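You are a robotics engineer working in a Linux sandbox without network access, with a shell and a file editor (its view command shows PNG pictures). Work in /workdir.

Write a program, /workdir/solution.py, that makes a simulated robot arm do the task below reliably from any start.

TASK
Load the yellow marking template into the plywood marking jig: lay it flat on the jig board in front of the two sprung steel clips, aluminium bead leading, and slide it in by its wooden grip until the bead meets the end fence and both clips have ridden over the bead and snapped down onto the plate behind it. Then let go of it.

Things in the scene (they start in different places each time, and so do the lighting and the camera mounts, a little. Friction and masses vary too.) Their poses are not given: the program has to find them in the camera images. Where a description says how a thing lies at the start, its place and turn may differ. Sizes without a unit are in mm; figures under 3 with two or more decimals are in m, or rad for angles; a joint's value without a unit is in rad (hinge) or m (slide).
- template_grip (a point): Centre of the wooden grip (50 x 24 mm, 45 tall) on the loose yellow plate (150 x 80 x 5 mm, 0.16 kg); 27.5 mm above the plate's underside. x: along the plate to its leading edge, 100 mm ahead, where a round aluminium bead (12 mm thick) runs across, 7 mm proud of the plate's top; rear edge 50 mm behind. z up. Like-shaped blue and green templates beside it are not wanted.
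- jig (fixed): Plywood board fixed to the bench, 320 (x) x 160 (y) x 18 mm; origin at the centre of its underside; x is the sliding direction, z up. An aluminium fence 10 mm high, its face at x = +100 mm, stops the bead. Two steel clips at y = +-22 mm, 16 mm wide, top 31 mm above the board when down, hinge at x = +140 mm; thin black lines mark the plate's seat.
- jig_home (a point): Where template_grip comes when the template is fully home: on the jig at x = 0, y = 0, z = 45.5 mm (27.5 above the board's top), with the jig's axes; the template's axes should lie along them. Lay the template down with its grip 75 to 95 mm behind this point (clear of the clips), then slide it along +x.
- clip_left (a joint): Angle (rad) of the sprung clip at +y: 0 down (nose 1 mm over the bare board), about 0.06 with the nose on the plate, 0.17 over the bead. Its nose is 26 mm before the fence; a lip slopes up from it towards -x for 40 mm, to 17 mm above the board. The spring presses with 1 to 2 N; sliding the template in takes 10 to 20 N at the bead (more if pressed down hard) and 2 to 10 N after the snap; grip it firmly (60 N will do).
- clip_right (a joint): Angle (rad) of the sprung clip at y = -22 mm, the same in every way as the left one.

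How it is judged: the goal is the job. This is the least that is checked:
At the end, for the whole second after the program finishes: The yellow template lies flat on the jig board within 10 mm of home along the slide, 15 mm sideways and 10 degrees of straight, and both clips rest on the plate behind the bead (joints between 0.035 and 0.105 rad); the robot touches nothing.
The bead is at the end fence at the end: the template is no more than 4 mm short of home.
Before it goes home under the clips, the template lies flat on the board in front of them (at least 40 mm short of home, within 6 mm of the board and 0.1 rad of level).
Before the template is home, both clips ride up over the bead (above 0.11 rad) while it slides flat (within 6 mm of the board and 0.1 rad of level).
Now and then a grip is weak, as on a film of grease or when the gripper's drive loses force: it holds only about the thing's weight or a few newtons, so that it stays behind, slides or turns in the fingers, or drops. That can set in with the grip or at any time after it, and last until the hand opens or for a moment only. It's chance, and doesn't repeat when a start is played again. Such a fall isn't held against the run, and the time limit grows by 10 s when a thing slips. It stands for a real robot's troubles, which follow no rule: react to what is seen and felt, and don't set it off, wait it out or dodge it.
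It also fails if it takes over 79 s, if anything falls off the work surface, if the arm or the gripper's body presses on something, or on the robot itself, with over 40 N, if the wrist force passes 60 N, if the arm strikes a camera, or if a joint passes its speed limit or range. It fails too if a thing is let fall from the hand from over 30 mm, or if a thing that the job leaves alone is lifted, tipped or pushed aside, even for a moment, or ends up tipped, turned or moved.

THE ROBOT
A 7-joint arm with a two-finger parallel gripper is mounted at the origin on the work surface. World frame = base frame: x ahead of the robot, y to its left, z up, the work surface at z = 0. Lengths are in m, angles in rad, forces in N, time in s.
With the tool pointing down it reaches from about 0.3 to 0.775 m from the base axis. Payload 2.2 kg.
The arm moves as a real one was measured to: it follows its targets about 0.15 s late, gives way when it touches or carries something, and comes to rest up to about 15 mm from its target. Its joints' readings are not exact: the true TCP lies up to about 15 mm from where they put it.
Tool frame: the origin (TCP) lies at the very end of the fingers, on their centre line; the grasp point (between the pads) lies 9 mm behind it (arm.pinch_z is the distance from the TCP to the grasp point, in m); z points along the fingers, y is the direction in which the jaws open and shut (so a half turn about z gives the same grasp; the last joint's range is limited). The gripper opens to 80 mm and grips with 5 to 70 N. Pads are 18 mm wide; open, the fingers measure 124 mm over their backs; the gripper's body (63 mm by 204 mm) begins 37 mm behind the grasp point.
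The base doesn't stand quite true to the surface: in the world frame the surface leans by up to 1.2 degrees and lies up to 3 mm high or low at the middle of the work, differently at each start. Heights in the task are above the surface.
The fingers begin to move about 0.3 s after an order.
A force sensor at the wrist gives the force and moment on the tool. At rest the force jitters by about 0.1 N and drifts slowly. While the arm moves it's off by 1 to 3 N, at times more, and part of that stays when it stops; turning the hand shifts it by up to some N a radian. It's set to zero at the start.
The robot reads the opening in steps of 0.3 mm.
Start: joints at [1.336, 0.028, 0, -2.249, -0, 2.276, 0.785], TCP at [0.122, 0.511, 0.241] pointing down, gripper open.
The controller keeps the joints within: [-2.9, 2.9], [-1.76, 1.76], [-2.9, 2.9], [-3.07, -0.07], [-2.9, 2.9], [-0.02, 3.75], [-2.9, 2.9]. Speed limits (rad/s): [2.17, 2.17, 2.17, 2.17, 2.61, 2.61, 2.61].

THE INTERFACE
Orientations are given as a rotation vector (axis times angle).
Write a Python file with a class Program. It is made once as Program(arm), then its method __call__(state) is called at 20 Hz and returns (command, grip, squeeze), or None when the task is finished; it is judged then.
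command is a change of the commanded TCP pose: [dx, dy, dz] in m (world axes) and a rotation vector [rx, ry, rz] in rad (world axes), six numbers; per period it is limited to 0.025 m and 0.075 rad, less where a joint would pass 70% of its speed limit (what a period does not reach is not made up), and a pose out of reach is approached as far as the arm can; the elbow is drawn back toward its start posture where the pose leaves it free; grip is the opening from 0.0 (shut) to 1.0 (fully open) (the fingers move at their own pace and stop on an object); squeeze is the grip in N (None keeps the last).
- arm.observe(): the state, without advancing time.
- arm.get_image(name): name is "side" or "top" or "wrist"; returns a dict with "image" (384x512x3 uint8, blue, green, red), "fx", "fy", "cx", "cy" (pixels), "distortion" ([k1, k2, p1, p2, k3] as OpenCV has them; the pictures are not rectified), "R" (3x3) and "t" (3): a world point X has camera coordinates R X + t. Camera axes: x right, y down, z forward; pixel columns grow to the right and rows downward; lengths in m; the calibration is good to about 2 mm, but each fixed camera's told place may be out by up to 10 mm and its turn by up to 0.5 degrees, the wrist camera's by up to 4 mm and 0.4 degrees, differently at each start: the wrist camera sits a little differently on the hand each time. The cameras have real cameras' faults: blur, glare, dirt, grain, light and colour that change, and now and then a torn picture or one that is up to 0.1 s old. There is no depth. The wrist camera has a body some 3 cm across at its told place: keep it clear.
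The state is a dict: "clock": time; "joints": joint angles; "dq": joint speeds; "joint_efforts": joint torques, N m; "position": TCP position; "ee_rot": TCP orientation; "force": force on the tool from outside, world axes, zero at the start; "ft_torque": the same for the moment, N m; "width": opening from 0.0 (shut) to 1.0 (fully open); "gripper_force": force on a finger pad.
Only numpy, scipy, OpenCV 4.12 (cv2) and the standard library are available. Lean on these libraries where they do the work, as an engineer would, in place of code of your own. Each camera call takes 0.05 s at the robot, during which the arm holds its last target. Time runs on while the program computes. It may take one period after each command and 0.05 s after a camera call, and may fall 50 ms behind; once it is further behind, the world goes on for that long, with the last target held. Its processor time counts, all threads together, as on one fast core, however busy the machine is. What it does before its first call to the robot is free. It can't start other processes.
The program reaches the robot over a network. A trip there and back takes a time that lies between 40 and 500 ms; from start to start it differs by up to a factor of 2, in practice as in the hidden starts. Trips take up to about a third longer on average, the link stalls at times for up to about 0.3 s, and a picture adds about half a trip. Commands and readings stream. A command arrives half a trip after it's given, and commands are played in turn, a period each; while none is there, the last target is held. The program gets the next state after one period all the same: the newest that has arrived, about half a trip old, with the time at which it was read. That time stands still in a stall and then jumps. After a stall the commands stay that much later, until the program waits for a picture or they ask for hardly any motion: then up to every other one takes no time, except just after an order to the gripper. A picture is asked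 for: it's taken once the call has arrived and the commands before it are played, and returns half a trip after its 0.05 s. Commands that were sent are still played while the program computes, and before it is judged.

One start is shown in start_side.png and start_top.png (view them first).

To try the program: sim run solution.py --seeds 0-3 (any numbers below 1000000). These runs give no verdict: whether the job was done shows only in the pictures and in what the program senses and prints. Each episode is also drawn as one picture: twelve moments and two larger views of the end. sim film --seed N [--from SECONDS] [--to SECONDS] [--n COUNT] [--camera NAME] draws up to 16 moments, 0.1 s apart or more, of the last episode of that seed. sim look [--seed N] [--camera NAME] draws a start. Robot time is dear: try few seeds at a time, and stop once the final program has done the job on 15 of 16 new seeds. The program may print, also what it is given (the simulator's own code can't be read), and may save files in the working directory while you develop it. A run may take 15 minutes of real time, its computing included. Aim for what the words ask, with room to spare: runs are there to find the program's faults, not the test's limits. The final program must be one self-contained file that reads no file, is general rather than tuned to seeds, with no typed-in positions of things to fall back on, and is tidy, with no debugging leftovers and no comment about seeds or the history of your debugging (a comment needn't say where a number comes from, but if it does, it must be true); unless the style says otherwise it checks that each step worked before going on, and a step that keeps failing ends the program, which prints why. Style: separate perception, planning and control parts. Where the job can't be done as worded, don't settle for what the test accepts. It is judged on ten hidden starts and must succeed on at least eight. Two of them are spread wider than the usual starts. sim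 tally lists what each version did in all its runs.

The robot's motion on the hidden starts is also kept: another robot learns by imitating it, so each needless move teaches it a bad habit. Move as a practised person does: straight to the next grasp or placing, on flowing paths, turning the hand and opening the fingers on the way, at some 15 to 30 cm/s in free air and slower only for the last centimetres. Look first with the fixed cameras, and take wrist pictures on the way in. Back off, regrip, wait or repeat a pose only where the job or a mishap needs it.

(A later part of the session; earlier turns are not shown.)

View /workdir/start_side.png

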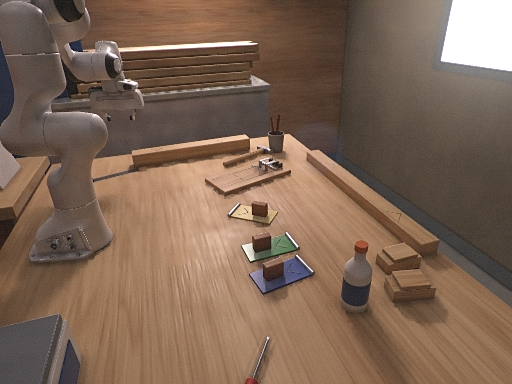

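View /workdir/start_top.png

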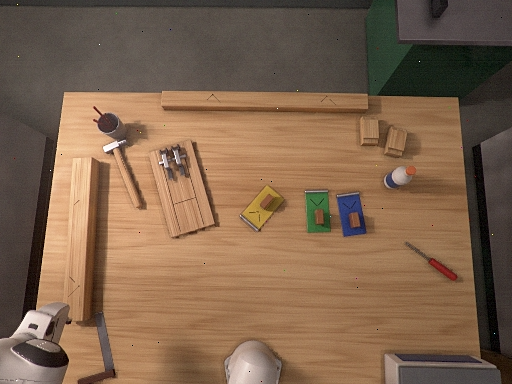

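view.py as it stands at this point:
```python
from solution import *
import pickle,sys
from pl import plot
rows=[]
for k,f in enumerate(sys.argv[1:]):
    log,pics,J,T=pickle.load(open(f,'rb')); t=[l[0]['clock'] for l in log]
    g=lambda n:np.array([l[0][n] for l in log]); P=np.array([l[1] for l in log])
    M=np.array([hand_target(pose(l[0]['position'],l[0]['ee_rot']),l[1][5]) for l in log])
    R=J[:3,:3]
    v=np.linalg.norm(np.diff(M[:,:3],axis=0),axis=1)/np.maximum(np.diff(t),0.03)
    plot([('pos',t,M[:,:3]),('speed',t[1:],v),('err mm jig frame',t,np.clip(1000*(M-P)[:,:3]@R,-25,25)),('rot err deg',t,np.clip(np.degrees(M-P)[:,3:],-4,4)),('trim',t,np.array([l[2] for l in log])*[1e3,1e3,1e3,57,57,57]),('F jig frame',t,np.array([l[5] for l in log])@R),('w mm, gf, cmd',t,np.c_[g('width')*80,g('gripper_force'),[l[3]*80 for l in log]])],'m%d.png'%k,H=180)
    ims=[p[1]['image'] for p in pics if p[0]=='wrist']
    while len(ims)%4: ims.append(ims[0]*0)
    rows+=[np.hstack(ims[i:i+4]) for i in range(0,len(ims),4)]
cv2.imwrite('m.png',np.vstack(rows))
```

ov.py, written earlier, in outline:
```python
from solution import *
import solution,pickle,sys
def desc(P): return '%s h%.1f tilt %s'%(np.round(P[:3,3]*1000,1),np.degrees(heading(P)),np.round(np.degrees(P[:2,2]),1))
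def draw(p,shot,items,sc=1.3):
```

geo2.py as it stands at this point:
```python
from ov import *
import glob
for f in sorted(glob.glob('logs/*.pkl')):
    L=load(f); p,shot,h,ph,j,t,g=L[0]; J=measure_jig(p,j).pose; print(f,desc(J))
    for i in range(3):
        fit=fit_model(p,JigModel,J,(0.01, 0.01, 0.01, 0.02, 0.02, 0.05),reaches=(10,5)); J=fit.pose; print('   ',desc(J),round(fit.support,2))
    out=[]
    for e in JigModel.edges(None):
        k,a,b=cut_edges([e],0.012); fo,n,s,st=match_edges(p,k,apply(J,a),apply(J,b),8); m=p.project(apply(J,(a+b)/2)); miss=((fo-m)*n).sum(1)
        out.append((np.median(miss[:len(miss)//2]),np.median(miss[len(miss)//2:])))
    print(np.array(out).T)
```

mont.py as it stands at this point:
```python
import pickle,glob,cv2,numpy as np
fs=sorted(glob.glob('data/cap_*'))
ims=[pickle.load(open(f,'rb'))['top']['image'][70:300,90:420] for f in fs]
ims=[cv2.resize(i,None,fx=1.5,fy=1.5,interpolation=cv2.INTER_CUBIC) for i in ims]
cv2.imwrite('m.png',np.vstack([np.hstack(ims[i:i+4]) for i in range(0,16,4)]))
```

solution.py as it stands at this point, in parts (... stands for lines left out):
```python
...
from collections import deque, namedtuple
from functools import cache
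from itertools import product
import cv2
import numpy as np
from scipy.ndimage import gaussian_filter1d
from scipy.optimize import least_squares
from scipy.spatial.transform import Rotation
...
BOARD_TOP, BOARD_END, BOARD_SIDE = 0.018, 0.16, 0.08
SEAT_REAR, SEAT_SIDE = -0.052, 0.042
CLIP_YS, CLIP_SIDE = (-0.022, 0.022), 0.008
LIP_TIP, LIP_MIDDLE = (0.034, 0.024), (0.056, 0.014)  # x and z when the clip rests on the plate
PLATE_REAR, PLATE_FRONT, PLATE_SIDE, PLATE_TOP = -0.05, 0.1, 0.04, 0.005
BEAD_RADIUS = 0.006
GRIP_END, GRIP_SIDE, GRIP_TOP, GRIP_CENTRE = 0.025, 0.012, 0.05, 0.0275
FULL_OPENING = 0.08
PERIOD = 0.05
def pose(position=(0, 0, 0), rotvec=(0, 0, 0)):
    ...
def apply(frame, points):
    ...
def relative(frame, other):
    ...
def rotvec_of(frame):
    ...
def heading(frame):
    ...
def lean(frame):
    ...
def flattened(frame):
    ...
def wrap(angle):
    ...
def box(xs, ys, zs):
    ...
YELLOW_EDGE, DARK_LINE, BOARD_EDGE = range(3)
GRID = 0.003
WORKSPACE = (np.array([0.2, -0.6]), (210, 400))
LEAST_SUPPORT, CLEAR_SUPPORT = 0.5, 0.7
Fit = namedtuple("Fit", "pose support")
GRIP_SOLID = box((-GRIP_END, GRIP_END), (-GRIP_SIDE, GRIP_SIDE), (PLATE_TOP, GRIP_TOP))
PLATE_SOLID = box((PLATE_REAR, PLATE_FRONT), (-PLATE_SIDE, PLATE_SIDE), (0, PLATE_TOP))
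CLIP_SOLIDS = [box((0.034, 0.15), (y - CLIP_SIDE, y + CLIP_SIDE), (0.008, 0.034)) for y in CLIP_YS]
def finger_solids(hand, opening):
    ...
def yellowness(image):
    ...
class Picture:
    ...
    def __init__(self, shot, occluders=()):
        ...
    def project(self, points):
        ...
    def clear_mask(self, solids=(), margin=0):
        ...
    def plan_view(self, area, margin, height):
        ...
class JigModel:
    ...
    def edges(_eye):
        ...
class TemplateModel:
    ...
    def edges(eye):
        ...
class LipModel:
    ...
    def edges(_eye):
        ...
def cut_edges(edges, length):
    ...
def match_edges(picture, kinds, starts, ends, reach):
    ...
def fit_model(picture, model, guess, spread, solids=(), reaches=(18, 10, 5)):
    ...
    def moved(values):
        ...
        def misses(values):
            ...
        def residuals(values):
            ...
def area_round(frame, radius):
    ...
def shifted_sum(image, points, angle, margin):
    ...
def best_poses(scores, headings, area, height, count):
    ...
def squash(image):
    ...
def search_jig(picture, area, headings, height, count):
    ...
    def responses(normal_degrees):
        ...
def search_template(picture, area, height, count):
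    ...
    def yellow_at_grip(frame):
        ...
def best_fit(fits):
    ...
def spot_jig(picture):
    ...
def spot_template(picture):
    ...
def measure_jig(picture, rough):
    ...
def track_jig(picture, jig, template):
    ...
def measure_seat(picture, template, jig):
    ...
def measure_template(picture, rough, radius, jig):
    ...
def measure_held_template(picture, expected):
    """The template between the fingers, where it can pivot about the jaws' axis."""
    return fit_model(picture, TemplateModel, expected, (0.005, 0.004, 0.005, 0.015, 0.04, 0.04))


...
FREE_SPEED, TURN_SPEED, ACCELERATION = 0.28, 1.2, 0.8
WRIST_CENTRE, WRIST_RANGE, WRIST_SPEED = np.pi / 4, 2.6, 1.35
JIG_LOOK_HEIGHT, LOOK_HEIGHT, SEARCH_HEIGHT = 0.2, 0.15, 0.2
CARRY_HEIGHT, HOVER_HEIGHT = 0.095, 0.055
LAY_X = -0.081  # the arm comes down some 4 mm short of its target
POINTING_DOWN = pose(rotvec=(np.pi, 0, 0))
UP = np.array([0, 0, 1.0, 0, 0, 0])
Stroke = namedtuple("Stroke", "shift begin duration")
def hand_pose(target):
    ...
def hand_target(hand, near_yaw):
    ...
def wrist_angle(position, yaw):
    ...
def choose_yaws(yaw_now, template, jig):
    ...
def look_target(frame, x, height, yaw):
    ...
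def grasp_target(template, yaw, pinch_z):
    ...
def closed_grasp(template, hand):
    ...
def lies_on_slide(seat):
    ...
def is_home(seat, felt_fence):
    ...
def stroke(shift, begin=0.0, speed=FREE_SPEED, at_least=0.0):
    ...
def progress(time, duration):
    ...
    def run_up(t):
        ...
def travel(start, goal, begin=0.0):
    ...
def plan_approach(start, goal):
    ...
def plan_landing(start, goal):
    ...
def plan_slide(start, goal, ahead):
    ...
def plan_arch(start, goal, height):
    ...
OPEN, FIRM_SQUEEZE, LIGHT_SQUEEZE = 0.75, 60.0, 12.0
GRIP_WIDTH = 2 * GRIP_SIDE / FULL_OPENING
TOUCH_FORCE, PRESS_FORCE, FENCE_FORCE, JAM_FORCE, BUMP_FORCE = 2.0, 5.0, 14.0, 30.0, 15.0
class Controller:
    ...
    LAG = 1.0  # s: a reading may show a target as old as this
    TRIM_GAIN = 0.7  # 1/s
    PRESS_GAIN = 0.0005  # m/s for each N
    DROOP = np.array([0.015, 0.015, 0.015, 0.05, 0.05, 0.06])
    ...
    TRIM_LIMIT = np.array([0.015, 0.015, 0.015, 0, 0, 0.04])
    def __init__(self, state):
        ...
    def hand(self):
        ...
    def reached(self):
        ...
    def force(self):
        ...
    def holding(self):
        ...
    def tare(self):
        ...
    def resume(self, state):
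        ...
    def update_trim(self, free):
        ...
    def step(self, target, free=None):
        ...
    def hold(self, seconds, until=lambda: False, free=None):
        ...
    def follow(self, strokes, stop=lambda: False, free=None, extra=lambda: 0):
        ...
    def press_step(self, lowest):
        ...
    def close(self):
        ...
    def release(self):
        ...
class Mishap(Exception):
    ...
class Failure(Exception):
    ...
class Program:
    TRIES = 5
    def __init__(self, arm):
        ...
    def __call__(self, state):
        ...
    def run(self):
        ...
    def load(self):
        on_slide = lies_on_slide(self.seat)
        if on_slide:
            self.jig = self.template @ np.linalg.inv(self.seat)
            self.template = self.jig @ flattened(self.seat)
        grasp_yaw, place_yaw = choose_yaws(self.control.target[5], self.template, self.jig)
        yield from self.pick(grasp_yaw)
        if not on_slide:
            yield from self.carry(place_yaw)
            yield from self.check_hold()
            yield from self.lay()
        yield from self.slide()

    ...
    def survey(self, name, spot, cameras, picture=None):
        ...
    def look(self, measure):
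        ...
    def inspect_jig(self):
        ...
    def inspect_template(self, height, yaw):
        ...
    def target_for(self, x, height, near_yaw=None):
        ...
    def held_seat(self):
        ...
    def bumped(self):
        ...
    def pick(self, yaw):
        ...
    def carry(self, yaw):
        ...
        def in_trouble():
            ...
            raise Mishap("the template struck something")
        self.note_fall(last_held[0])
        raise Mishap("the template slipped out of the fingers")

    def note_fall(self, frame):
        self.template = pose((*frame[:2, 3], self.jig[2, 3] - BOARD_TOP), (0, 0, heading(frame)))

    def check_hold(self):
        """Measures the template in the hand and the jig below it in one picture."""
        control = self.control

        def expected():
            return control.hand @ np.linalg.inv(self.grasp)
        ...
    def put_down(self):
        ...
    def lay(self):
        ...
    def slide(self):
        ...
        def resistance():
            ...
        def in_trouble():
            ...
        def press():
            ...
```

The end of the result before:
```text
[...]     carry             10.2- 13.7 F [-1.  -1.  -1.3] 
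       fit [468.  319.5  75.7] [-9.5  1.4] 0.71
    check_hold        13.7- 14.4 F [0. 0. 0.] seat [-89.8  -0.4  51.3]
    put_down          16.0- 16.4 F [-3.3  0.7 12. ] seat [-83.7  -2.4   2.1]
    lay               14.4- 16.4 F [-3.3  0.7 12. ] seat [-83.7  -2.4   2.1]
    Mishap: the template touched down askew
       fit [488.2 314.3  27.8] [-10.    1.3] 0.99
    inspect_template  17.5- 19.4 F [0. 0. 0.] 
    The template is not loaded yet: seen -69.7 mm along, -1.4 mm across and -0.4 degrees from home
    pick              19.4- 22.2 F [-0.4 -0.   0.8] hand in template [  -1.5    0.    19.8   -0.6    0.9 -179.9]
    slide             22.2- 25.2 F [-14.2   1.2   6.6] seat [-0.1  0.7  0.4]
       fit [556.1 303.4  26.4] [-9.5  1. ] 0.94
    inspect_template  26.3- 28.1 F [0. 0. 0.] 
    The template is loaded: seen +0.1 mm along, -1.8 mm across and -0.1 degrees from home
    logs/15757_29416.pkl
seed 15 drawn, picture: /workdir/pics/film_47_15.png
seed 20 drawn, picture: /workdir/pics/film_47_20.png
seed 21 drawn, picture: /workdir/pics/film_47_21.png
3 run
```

```bash
cd /workdir; python3 view.py logs/15757_29416.pkl logs/15755_29412.pkl
```

View /workdir/m.png

View /workdir/pics/film_47_21.png

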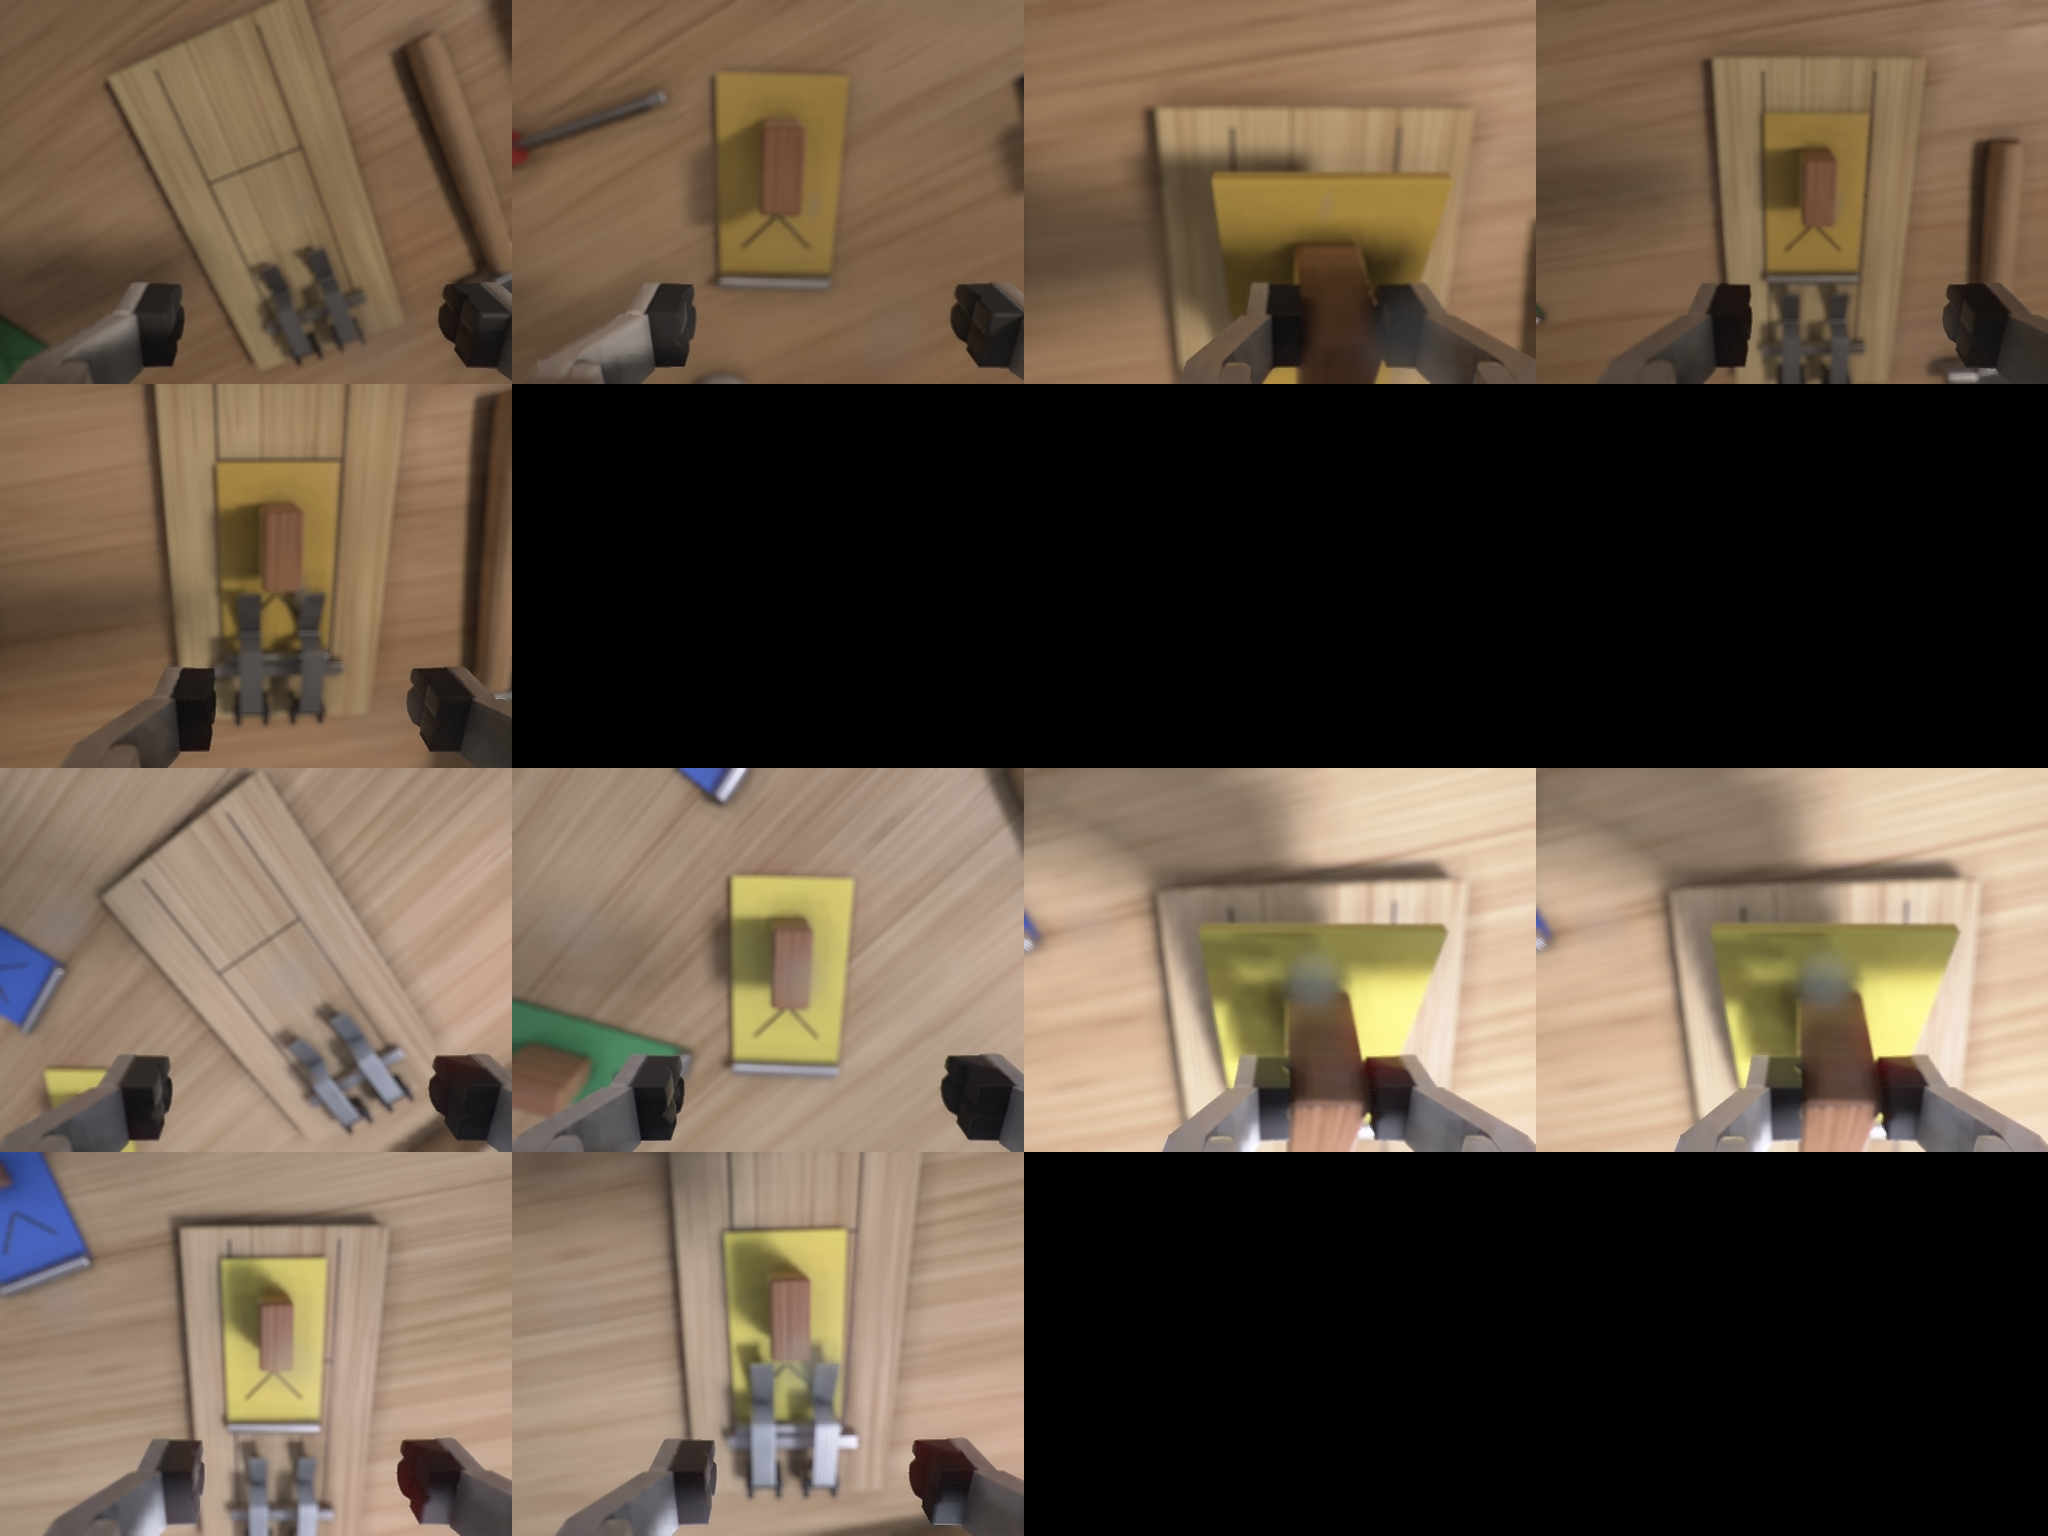

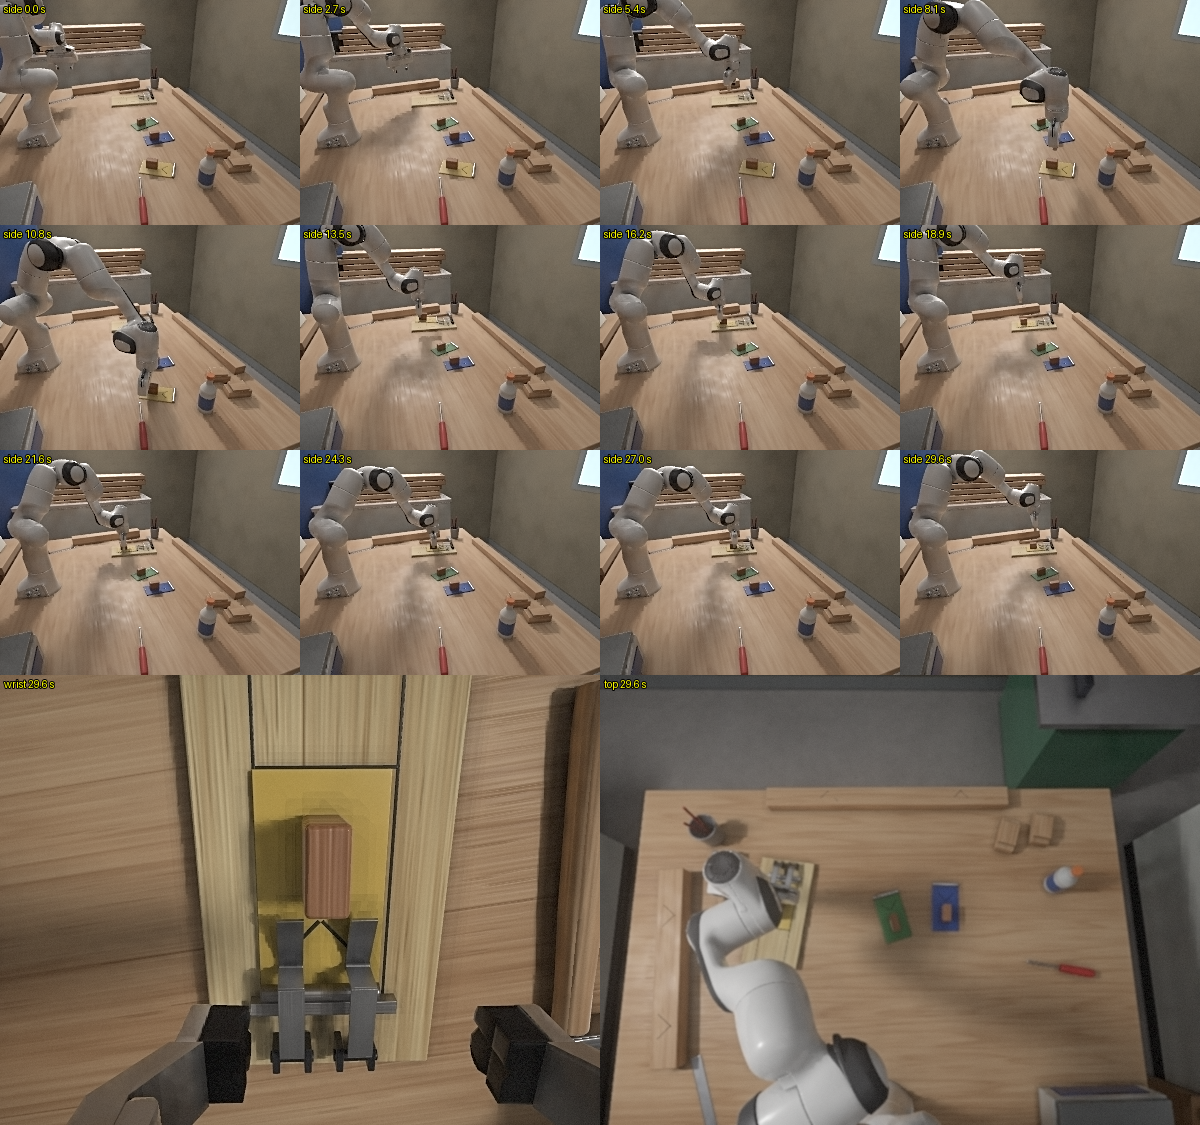

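```bash
cd /workdir; python3 - <<'E'
s=open('solution.py').read()
def rep(a,b):
    global s
    assert s.count(a)==1,(s.count(a),a); s=s.replace(a,b)
rep('''    """The template between the fingers, where it can pivot about the jaws' axis."""
    return fit_model(picture, TemplateModel, expected, (0.005, 0.004, 0.005, 0.015, 0.04, 0.04))
''','''    """The template between the fingers: as it was grasped, or else hanging with its bead down."""
    level = fit_model(picture, TemplateModel, expected, (0.005, 0.004, 0.005, 0.015, 0.04, 0.04))
    if level.support > 0.85:
        return level
    pinch = pose((0, 0, GRIP_CENTRE))
    guesses = [expected @ pinch @ pose(rotvec=(0, pitch, 0)) @ np.linalg.inv(pinch) for pitch in (0.15, 0.3, 0.45)]
    hanging = best_fit(fit_model(picture, TemplateModel, guess, (0.01, 0.004, 0.01, 0.015, 0.1, 0.04),
                                 reaches=(30, 18, 10, 5)) for guess in guesses)
    return hanging if hanging.support > level.support + 0.05 else level
''')
open('solution.py','w').write(s)
E
python3 - <<'E'
from ov import *
import glob
for f in sorted(glob.glob('logs/*.pkl')):
    for p,sh,h,ph,j,t,g in load(f):
        if ph=='check_hold':
            e=h@np.linalg.inv(g); fit=measure_held_template(p,e); print(f[-15:],round(fit.support,2),desc(relative(e,fit.pose)))
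c=pickle.load(open(sorted(glob.glob('data/cap_*'))[0],'rb'))['side']; p=Picture(c)
from scipy.optimize import least_squares
print('bottle',1000*least_squares(lambda v:np.r_[p.project(np.array([v[0],v[1],0]))-(333,297),p.project(v)-(340,243)],[.6,-.5,.15]).x)
E
sed -n '/^# -* planning/,$p' solution.py; awk 'length>120' solution.py
```

```text
14968_10709.pkl 0.94 [-0.9 -1.2 -5.8] h0.4 tilt [-0.6  0.2]
14970_10710.pkl 0.97 [-3.6  1.1 -3. ] h-0.3 tilt [-1.9  0.1]
14971_10713.pkl 0.95 [-0.3 -0.1 -3.6] h-0.4 tilt [-0.5  0.3]
14975_10712.pkl 0.95 [ 1.3 -1.6 -2.2] h-0.7 tilt [-0.9 -0.1]
14997_11475.pkl 1.0 [-1.4 -2.1 -1.6] h0.4 tilt [ 0.1 -0.1]
14998_11532.pkl 0.91 [-0.8  2.6 -1. ] h-0.3 tilt [-1.2  0. ]
15087_15327.pkl 0.98 [-3.9  1.1 -2.8] h-0.3 tilt [-1.8  0.1]
15087_15328.pkl 0.93 [-0.8  3.  -2.1] h-0.1 tilt [-1.2  0. ]
15087_15329.pkl 1.0 [-0.8 -2.4 -2.7] h-0.5 tilt [ 0.1 -0.2]
15090_15330.pkl 0.95 [ 1.6  0.  -4.8] h-2.0 tilt [-0.8  0.2]
15137_18381.pkl 1.0 [  3.8 -13.8 -52.4] h14.0 tilt [-0.5 -0.4]
15137_18381.pkl 1.0 [  3.7 -13.9 -52.4] h14.0 tilt [-0.5 -0.3]
15140_18378.pkl 0.66 [-14.2   3.1   0.6] h5.7 tilt [ 4.1 -0.2]
15140_18378.pkl 0.66 [-13.8   3.2   0.8] h5.8 tilt [ 4.1 -0.2]
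15141_18376.pkl 0.95 [-2.6  0.  -5.2] h-0.1 tilt [1.2 0.2]
15151_18387.pkl 0.94 [-3.4 -1.7 -4.3] h1.1 tilt [-1.9 -0. ]
15190_21794.pkl 0.93 [-0.7 -1.1 -3.1] h0.5 tilt [-1.2 -0.1]
15259_23668.pkl 0.95 [ 3.  -2.5 -2. ] h-1.1 tilt [-1.   0.3]
15259_23671.pkl 0.06 [-1.4  0.  -0. ] h-0.4 tilt [-0.2 -0. ]
15259_23671.pkl 0.18 [-5.4 -2.3 14.4] h-2.6 tilt [5.6 0.3]
15259_23671.pkl 1.0 [-3.2 -2.5 -6.6] h0.1 tilt [3.3 0. ]
15262_23669.pkl 0.94 [-2.5 -1.  -1.7] h0.6 tilt [-0.  -0.2]
15292_26027.pkl 0.95 [-0.6 -2.3 -3.9] h0.0 tilt [2.2 0.1]
15297_26030.pkl 0.94 [-1.  -2.1 -2.6] h-0.7 tilt [ 0.2 -0.1]
15506_27624.pkl 0.96 [-2.  -2.7 -4.6] h-0.2 tilt [ 0.9 -0. ]
15515_27623.pkl 0.95 [-2.7 -2.3 -4.9] h1.5 tilt [-2.2  0. ]
15747_29413.pkl 0.88 [-2.7 -1.1 -7.4] h-0.1 tilt [ 2.4 -0.1]
15755_29412.pkl 0.98 [-18.5  -3.7 -11.9] h-0.5 tilt [19.4 -0.2]
15755_29412.pkl 0.98 [-18.3  -3.8 -11.9] h-0.4 tilt [19.5 -0.2]
15757_29416.pkl 0.94 [-13.   -1.3 -10.1] h0.0 tilt [16.3 -0.4]
bottle [ 594.  -484.8  152.9]
# ------------------------------------------------------------------------------------------ planning
# A hand target has six coordinates: the TCP, the tilt from pointing down about x and y, and the yaw,
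# which is not wrapped, so that it tells how far the wrist is wound.

FREE_SPEED, TURN_SPEED, ACCELERATION = 0.28, 1.2, 0.8
WRIST_CENTRE, WRIST_RANGE, WRIST_SPEED = np.pi / 4, 2.6, 1.35
JIG_LOOK_HEIGHT, LOOK_HEIGHT, SEARCH_HEIGHT = 0.2, 0.15, 0.2
CARRY_HEIGHT, HOVER_HEIGHT = 0.095, 0.055
LAY_X = -0.081  # the arm comes down some 4 mm short of its target
POINTING_DOWN = pose(rotvec=(np.pi, 0, 0))
UP = np.array([0, 0, 1.0, 0, 0, 0])

Stroke = namedtuple("Stroke", "shift begin duration")


def hand_pose(target):
    return pose(target[:3], (target[3], target[4], 0)) @ pose(rotvec=(0, 0, target[5])) @ POINTING_DOWN


def hand_target(hand, near_yaw):
    upright = hand @ POINTING_DOWN
    axis = np.cross((0, 0, 1), upright[:3, 2])
    tilt = axis / np.sinc(lean(upright) / np.pi)
    yaw = heading(pose(rotvec=-tilt) @ upright)
    return np.r_[hand[:3, 3], tilt[:2], near_yaw + wrap(yaw - near_yaw)]


def wrist_angle(position, yaw):
    """About where the last joint stands for a hand that points down."""
    return WRIST_CENTRE + np.arctan2(position[1], position[0]) - yaw


def choose_yaws(yaw_now, template, jig):
    """The hand's yaws for grasping and for placing that need the least turning within the wrist's range."""
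    options = []
    for halves, turns in product(range(-2, 3), range(-2, 3)):
        grasp, place = heading(template) + halves * np.pi, heading(jig) + (halves + 2 * turns) * np.pi
        winding = max(abs(wrist_angle(template[:3, 3], grasp)),
                      *(abs(wrist_angle(apply(jig, (x, 0, 0)), place)) for x in (LAY_X, 0)))
        cost = abs(grasp - yaw_now) + 1.5 * abs(place - grasp) + 100 * max(0, winding - WRIST_RANGE)
        options.append((cost, grasp, place))
    return min(options)[1:]


def look_target(frame, x, height, yaw):
    """A hand target from which the wrist camera has the point at `x` in the frame in clear view."""
    point = apply(frame, (x, 0, 0))
    back = 0.3 * height - 0.045
    return np.array([point[0] + back * np.cos(yaw), point[1] + back * np.sin(yaw), point[2] + height, 0, 0, yaw])


def grasp_target(template, yaw, pinch_z):
    half_turns = round((yaw - heading(template)) / np.pi)
    return hand_target(template @ hand_pose([0, 0, GRIP_CENTRE - pinch_z, 0, 0, half_turns * np.pi]), yaw)


def closed_grasp(template, hand):
    """The hand's pose in the template's frame once the jaws have centred and squared the grip."""
    x, _, z, _, pitch, yaw = hand_target(relative(template, hand), 0)
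    return hand_pose([x, 0, z, 0, pitch, round(yaw / np.pi) * np.pi])


def lies_on_slide(seat):
    """Whether a template with this pose in the jig's frame can be slid home as it lies."""
    x, y, z = seat[:3, 3]
    return -0.15 < x < 0.015 and abs(y) < 0.025 and abs(z) < 0.012 and lean(seat) < 0.1 and abs(heading(seat)) < 0.3


def is_home(seat, felt_fence):
    return (lies_on_slide(seat) and seat[0, 3] > (-0.0035 if felt_fence else -0.001)
            and abs(seat[1, 3]) < 0.012 and abs(heading(seat)) < 0.1)


def stroke(shift, begin=0.0, speed=FREE_SPEED, at_least=0.0):
    """A straight, eased move. Strokes that overlap in time add up to a rounded path."""
    distance = np.linalg.norm(shift[:3])
    cruise = max(distance / speed, np.linalg.norm(shift[3:]) / TURN_SPEED, at_least)
    return Stroke(shift, begin, max(cruise + 0.5, 2.4 * np.sqrt(distance / ACCELERATION) * (cruise < 0.5)))


def progress(time, duration):
    """The share of a stroke done: its speed rises and falls as a cosine and is even in between."""
    ramp, time = min(0.5, duration / 2), np.clip(time, 0, duration)

    def run_up(t):
        return (t - ramp / np.pi * np.sin(np.pi * t / ramp)) / 2 if t < ramp else t - ramp / 2

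    total = duration - ramp
    return run_up(time) / total if time < duration / 2 else 1 - run_up(duration - time) / total


def travel(start, goal, begin=0.0):
    wind = abs(wrist_angle(goal, goal[5]) - wrist_angle(start, start[5]))
    return stroke(goal - start, begin, at_least=wind / WRIST_SPEED)


def plan_approach(start, goal):
    """Lines the hand up early, then comes down along the fingers' direction."""
    plunge = np.r_[hand_pose(goal)[:3, 2] * max(start[2] - goal[2], 0.06), 0, 0, 0]
    line_up = travel(start, goal - plunge)
    return [line_up, stroke(plunge, max(0.0, line_up.duration - 0.55), speed=0.16)]


def plan_landing(start, goal):
    """Lines up while coming down, with the last centimetres slow."""
    slow = stroke(-0.02 * UP, 0.3, speed=0.025)
    return [stroke(goal - start - slow.shift), slow]


def plan_slide(start, goal, ahead):
    """Straightens the template on the board, if it needs it, and pushes it ahead. The height is left alone."""
    push = ahead * (ahead @ (goal - start))
    rest = (goal - start - push) * (1 - UP)
    straighten = stroke(rest, speed=0.04, at_least=abs(rest[5]) / 0.4)
    return [straighten, stroke(push, straighten.duration - 0.5, speed=0.055)]


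def plan_arch(start, goal, height):
    """Up to `height`, across while turning, and down to the goal, with rounded corners."""
    rise, fall = max(0.0, height - start[2]), max(0.0, height - goal[2])
    lift = stroke(rise * UP)
    across = travel(start + rise * UP, goal + fall * UP, 0.5 * lift.duration * (rise > 0.02))
    drop = stroke(-fall * UP)
    return [lift, across, drop._replace(begin=max(across.begin, across.begin + across.duration - 0.85 * drop.duration))]


# ------------------------------------------------------------------------------------------- control

OPEN, FIRM_SQUEEZE, LIGHT_SQUEEZE = 0.75, 60.0, 12.0
GRIP_WIDTH = 2 * GRIP_SIDE / FULL_OPENING
TOUCH_FORCE, PRESS_FORCE, FENCE_FORCE, JAM_FORCE, BUMP_FORCE = 2.0, 5.0, 14.0, 30.0, 15.0


class Controller:
    """Streams targets to the arm. Its moves are generators that yield one command a period."""
    LAG = 1.0  # s: a reading may show a target as old as this
    TRIM_GAIN = 0.7  # 1/s
    PRESS_GAIN = 0.0005  # m/s for each N
    DROOP = np.array([0.015, 0.015, 0.015, 0.05, 0.05, 0.06])
    # The tilt is left alone: its error is the wrist's friction, which changes sign with each reversal.
    TRIM_LIMIT = np.array([0.015, 0.015, 0.015, 0, 0, 0.04])

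    def __init__(self, state):
        self.state = state
        self.target = hand_target(self.hand, wrist_angle(state["position"], state["joints"][6]))
        self.sent = self.target.copy()
        self.trim = np.zeros(6)
        self.recent = deque([(state["clock"], self.target)])
        self.grip, self.squeeze = 1.0, FIRM_SQUEEZE
        self.tare()

    @property
    def hand(self):
        return pose(self.state["position"], self.state["ee_rot"])

    @property
    def reached(self):
        return hand_target(self.hand, self.target[5])

    @property
    def force(self):
        return self.state["force"] - self.force_zero

    @property
    def holding(self):
        return abs(self.state["width"] - GRIP_WIDTH) < 0.07

    def tare(self):
        self.force_zero = np.array(self.state["force"])

    def resume(self, state):
        """Takes up a reading made at rest in free air. An error too large for droop is motion that was cut short."""
        self.state = state
        error = self.reached - self.target
        lost = error - np.clip(error, -self.DROOP, self.DROOP)
        self.target, self.sent = self.target + lost, self.sent + lost

    def update_trim(self, free):
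        """Works off the arm's droop: the part of its error that running late doesn't explain."""
        clock = self.state["clock"]
        while len(self.recent) > 1 and self.recent[1][0] < clock - self.LAG:
            self.recent.popleft()
        if clock > self.recent[-1][0]:
            targets, reached = np.array([target for _, target in self.recent]), self.reached
            error = reached - np.clip(reached, targets.min(axis=0), targets.max(axis=0))
            if free is not None:
                error[:3] = free * (free @ (reached - self.target)[:3])
            self.trim = np.clip(self.trim - self.TRIM_GAIN * PERIOD * error, -self.TRIM_LIMIT, self.TRIM_LIMIT)

    def step(self, target, free=None):
        """One period. In contact, `free` is the one direction (or zero) in which the place is trimmed."""
        self.update_trim(free)
        self.target = np.array(target)
        self.recent.append((self.state["clock"], self.target))
        wanted = self.target + self.trim
        turn = rotvec_of(hand_pose(wanted) @ np.linalg.inv(hand_pose(self.sent)))
        command, self.sent = np.r_[(wanted - self.sent)[:3], turn], wanted
        yield command, self.grip, self.squeeze

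    def hold(self, seconds, until=lambda: False, free=None):
        """Keeps still, at most for `seconds`; tells whether `until` came true."""
        for _ in range(round(seconds / PERIOD)):
            if until():
                return True
            yield from self.step(self.target, free)
        return until()

    def follow(self, strokes, stop=lambda: False, free=None, extra=lambda: 0):
        """Plays the strokes, plus `extra`; brakes along the path if `stop` comes true, and then returns False."""
        start, time, rate, stopped = self.target, 0.0, 1.0, False
        while time < max(s.begin + s.duration for s in strokes) and rate > 0.1:
            stopped = stopped or stop()
            rate -= 0.2 * stopped
            time += rate * PERIOD
            shift = sum(s.shift * progress(time - s.begin, s.duration) for s in strokes)
            yield from self.step(start + shift + extra(), free)
        return not stopped

    def press_step(self, lowest):
        """The next change of height that keeps the load pressed lightly on to what is below it."""
        change = np.clip(self.PRESS_GAIN * (self.force[2] - PRESS_FORCE), -0.01, 0.01) * PERIOD
        return UP * (max(change, 0) if self.target[2] < lowest else change)

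    def close(self):
        """Closes on the grip; tells whether it is held firmly."""
        self.grip, self.squeeze = 0.0, FIRM_SQUEEZE
        return (yield from self.hold(2.2, lambda: self.holding and self.state["gripper_force"] > 0.6 * FIRM_SQUEEZE,
                                     np.zeros(3)))

    def release(self):
        """Takes the load off the arm, which would otherwise spring forward, and opens the fingers."""
        slack = np.r_[(self.reached - self.target)[:3], 0, 0, 0]
        size = np.linalg.norm(slack)
        if size > 0.004 and np.linalg.norm(self.force) > 4:
            yield from self.follow([Stroke(slack * (1 - 0.002 / size), 0, 0.25)], free=np.zeros(3))
        self.grip = OPEN
        return (yield from self.hold(2.5, lambda: self.state["width"] > GRIP_WIDTH + 0.1, np.zeros(3)))


# ---------------------------------------------------------------------------------------------- task

class Mishap(Exception):
    """A step went wrong; the template has to be found and taken again."""


class Failure(Exception):
    """The job can't go on."""


class Program:
    TRIES = 5

    def __init__(self, arm):
        self.arm = arm
        self.control = self.steps = None
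        self.jig = self.template = self.grasp = self.seat = None

    def __call__(self, state):
        if self.control is None:
            self.control, self.steps = Controller(state), self.run()
        self.control.state = state
        try:
            return next(self.steps, None)
        except Failure as failure:
            print(f"Giving up: {failure}")
            return None

    def run(self):
        overview = Picture(self.arm.get_image("top"))
        self.jig = self.survey("jig", spot_jig, ("top", "top"), overview)
        self.template = self.survey("template", spot_template, ("top", "side"), overview)
        yield from self.inspect_jig()
        yaw = choose_yaws(self.control.target[5], self.template, self.jig)[0]
        yield from self.inspect_template(LOOK_HEIGHT, yaw)
        for _ in range(self.TRIES):
            felt_fence = False
            try:
                yield from self.load()
                felt_fence = True
            except Mishap as mishap:
                print(f"Mishap: {mishap}")
            if not (yield from self.control.release()):
                raise Failure("the fingers don't open")
            yield from self.inspect_template(LOOK_HEIGHT if felt_fence else SEARCH_HEIGHT, self.control.target[5])
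            place = (f"{1000 * self.seat[0, 3]:+.1f} mm along, {1000 * self.seat[1, 3]:+.1f} mm across and "
                     f"{np.degrees(heading(self.seat)):+.1f} degrees from home")
            if is_home(self.seat, felt_fence):
                print(f"The template is loaded: seen {place}")
                return
            print(f"The template is not loaded yet: seen {place}")
        raise Failure(f"the template is not home after {self.TRIES} tries")

    def load(self):
        on_slide = lies_on_slide(self.seat)
        if on_slide:
            self.jig = self.template @ np.linalg.inv(self.seat)
            self.template = self.jig @ flattened(self.seat)
        grasp_yaw, place_yaw = choose_yaws(self.control.target[5], self.template, self.jig)
        yield from self.pick(grasp_yaw)
        if not on_slide:
            yield from self.carry(place_yaw)
            yield from self.check_hold()
            yield from self.lay()
        yield from self.slide()

    # Looking

    def survey(self, name, spot, cameras, picture=None):
        """A rough pose from the picture, if there is one, and then from the fixed cameras in turn until it is clear."""
        fit = spot(picture) if picture else Fit(None, 0.0)
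        for camera in cameras:
            if fit.support < CLEAR_SUPPORT:
                fit = best_fit([fit, spot(Picture(self.arm.get_image(camera)))])
        if fit.support < LEAST_SUPPORT:
            raise Failure(f"the fixed cameras don't show the {name}")
        return fit.pose

    def look(self, measure):
        """A fit to a wrist picture and that picture; a poor one, such as a torn one, is taken again."""
        control, results = self.control, []
        yield from control.hold(0.15)
        for _ in range(2):
            shot = self.arm.get_image("wrist")
            control.resume(self.arm.observe())
            picture = Picture(shot, finger_solids(control.hand, control.state["width"]))
            results.append((measure(picture), picture))
            if results[-1][0].support > CLEAR_SUPPORT:
                break
        return max(results, key=lambda result: result[0].support)

    def inspect_jig(self):
        """Measures the jig on the way to the template, with the hand turned no further than it has to go anyway."""
        control = self.control
        for _ in range(2):
            yaw = np.median([control.target[5], *choose_yaws(control.target[5], self.template, self.jig)])
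            yield from control.follow([travel(control.target, look_target(self.jig, -0.04, JIG_LOOK_HEIGHT, yaw))])
            fit, _ = yield from self.look(lambda picture: measure_jig(picture, self.jig))
            if fit.support > LEAST_SUPPORT:
                self.jig = fit.pose
                return
            self.jig = self.survey("jig", spot_jig, ("side", "top"))
        raise Failure("the wrist camera doesn't show the jig")

    def inspect_template(self, height, yaw):
        """Measures the template from above where it is thought to be, or else where the fixed cameras see it."""
        control = self.control
        for _ in range(3):
            goal = look_target(self.template, 0.015, height, yaw)
            low = control.target[2] < goal[2] - 0.05
            yield from control.follow(plan_arch(control.target, goal, goal[2]) if low
                                      else [travel(control.target, goal)])
            fit, picture = yield from self.look(
                lambda picture: measure_template(picture, self.template, 0.6 * height, self.jig))
            control.tare()
            if fit.support > LEAST_SUPPORT:
                self.template = fit.pose
                self.seat = relative(self.jig, self.template)
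                if lies_on_slide(self.seat):
                    self.jig = track_jig(picture, self.jig, self.template)
                    self.seat = measure_seat(picture, self.template, self.jig)
                return
            self.template = self.survey("template", spot_template, ("top", "side"))
            height = SEARCH_HEIGHT
        raise Failure("the wrist camera doesn't show the template")

    # Handling

    def target_for(self, x, height, near_yaw=None):
        """The hand target that holds the template straight, `x` from home and `height` above the board."""
        near_yaw = self.control.target[5] if near_yaw is None else near_yaw
        return hand_target(self.jig @ pose((x, 0, height)) @ self.grasp, near_yaw)

    def held_seat(self):
        """Where the template is in the jig's frame if it sits in the hand as it did."""
        return relative(self.jig, self.control.hand @ np.linalg.inv(self.grasp))[:3, 3]

    def bumped(self):
        return np.linalg.norm(self.control.force) > BUMP_FORCE

    def pick(self, yaw):
        control = self.control
        if lean(self.template) > 0.6:
            raise Failure("the template lies too steeply to be grasped")
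        control.grip = OPEN
        goal = grasp_target(self.template, yaw, self.arm.pinch_z)
        if not (yield from control.follow(plan_approach(control.target, goal), self.bumped)):
            raise Mishap("the fingers met something on the way to the grip")
        if not (yield from control.close()):
            raise Mishap("the fingers have no firm hold of the grip")
        self.grasp = closed_grasp(self.template, control.hand)

    def carry(self, yaw):
        control = self.control
        goal = self.target_for(LAY_X, HOVER_HEIGHT, yaw)
        height = goal[2] + CARRY_HEIGHT - HOVER_HEIGHT - BOARD_TOP
        last_held = deque([self.template], maxlen=5)

        def in_trouble():
            if control.holding:
                last_held.append(control.hand @ np.linalg.inv(self.grasp))
            return not control.holding or self.bumped()

        if (yield from control.follow(plan_arch(control.target, goal, max(height, control.target[2] + 0.06)),
                                      in_trouble)):
            return
        if control.holding:
            yield from self.put_down()
            raise Mishap("the template struck something")
        self.note_fall(last_held[0])
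        raise Mishap("the template slipped out of the fingers")

    def note_fall(self, frame):
        self.template = pose((*frame[:2, 3], self.jig[2, 3] - BOARD_TOP), (0, 0, heading(frame)))

    def check_hold(self):
        """Measures the template in the hand and the jig below it in one picture."""
        control = self.control

        def expected():
            return control.hand @ np.linalg.inv(self.grasp)

        fit, picture = yield from self.look(lambda picture: measure_held_template(picture, expected()))
        if not control.holding:
            self.note_fall(expected())
            raise Mishap("the template slipped out of the fingers")
        slip = relative(expected(), fit.pose)
        if fit.support < LEAST_SUPPORT or np.linalg.norm(slip[:3, 3]) > 0.012 or lean(slip) > 0.1:
            yield from self.put_down()
            raise Mishap("the template moved in the fingers")
        control.tare()
        self.grasp = relative(fit.pose, control.hand)
        self.jig = track_jig(picture, self.jig, fit.pose)

    def put_down(self):
        """Lowers a template that hangs askew until it lies, easing the grip so that it can right itself."""
        control = self.control
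        for _ in range(round(8 / PERIOD)):
            load = control.force[2]
            if load > 2 or self.held_seat()[2] < 0.02:
                control.squeeze = LIGHT_SQUEEZE
            eased = control.state["gripper_force"] < 1.5 * LIGHT_SQUEEZE
            if (load > PRESS_FORCE and eased) or not control.holding or self.held_seat()[2] < -BOARD_TOP - 0.005:
                break
            speed = 0 if load > PRESS_FORCE else 0.03 if self.held_seat()[2] > 0.03 else 0.015
            yield from control.step(control.target - speed * PERIOD * UP, np.zeros(3))
        self.note_fall(control.hand @ np.linalg.inv(self.grasp))

    def lay(self):
        control = self.control
        self.template = self.jig @ pose((LAY_X, 0, 0))
        goal = self.target_for(LAY_X, -0.005)
        yield from control.follow(plan_landing(control.target, goal), lambda: self.bumped() or not control.holding)
        for _ in range(round(4 / PERIOD)):
            if not control.holding:
                raise Mishap("the template slipped out of the fingers")
            if control.force[2] > TOUCH_FORCE:
                break
            sink = 0.007 * PERIOD * (control.target[2] > goal[2] - 0.018)
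            yield from control.step(control.target - sink * UP, self.jig[:3, 1])
        else:
            raise Mishap("the board was not felt under the template")
        if self.held_seat()[2] > 0.01:
            yield from self.put_down()
            raise Mishap("the template touched down askew")

    def slide(self):
        """Slides the template in, pressed lightly on the board, until the fence stops it."""
        control = self.control
        ahead, across = np.r_[self.jig[:3, 0], 0, 0, 0], self.jig[:3, 1]
        # The arm gives about 1 mm for each N, so its target has to pass home to push on the fence.
        # The wrist's drag would lift the bead, so the hand is tipped forward a little.
        goal = self.target_for(0.012, 0) + np.r_[0, 0, 0, 0.01 * across[:2], 0]
        lowest, sunk = self.target_for(0, -0.02)[2], np.zeros(6)
        places = deque(maxlen=6)

        def resistance():
            return -control.force @ ahead[:3]

        def in_trouble():
            return not control.holding or resistance() > JAM_FORCE or self.held_seat()[0] > 0.01

        def press():
            return np.add(sunk, control.press_step(lowest), out=sunk)

        self.template = self.jig @ pose((-0.04, 0, 0))
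        yield from control.follow(plan_slide(control.target, goal, ahead), in_trouble, across, press)
        for _ in range(round(4 / PERIOD)):
            if not places or control.state["clock"] > places[-1][0]:
                places.append((control.state["clock"], self.held_seat()[0]))
            x = places[-1][1]
            stopped = len(places) == places.maxlen and x - places[0][1] < 0.0008
            near_home = -0.013 < x < 0.01
            if control.holding and near_home and resistance() > (FENCE_FORCE if stopped else JAM_FORCE):
                self.template = self.jig
                return
            if in_trouble():
                break
            creep = 0.008 * (resistance() < FENCE_FORCE or not near_home)
            yield from control.step(control.target + creep * PERIOD * ahead + control.press_step(lowest), across)
        raise Mishap("the template jams" if resistance() > JAM_FORCE else "the grip slid in the fingers")
```

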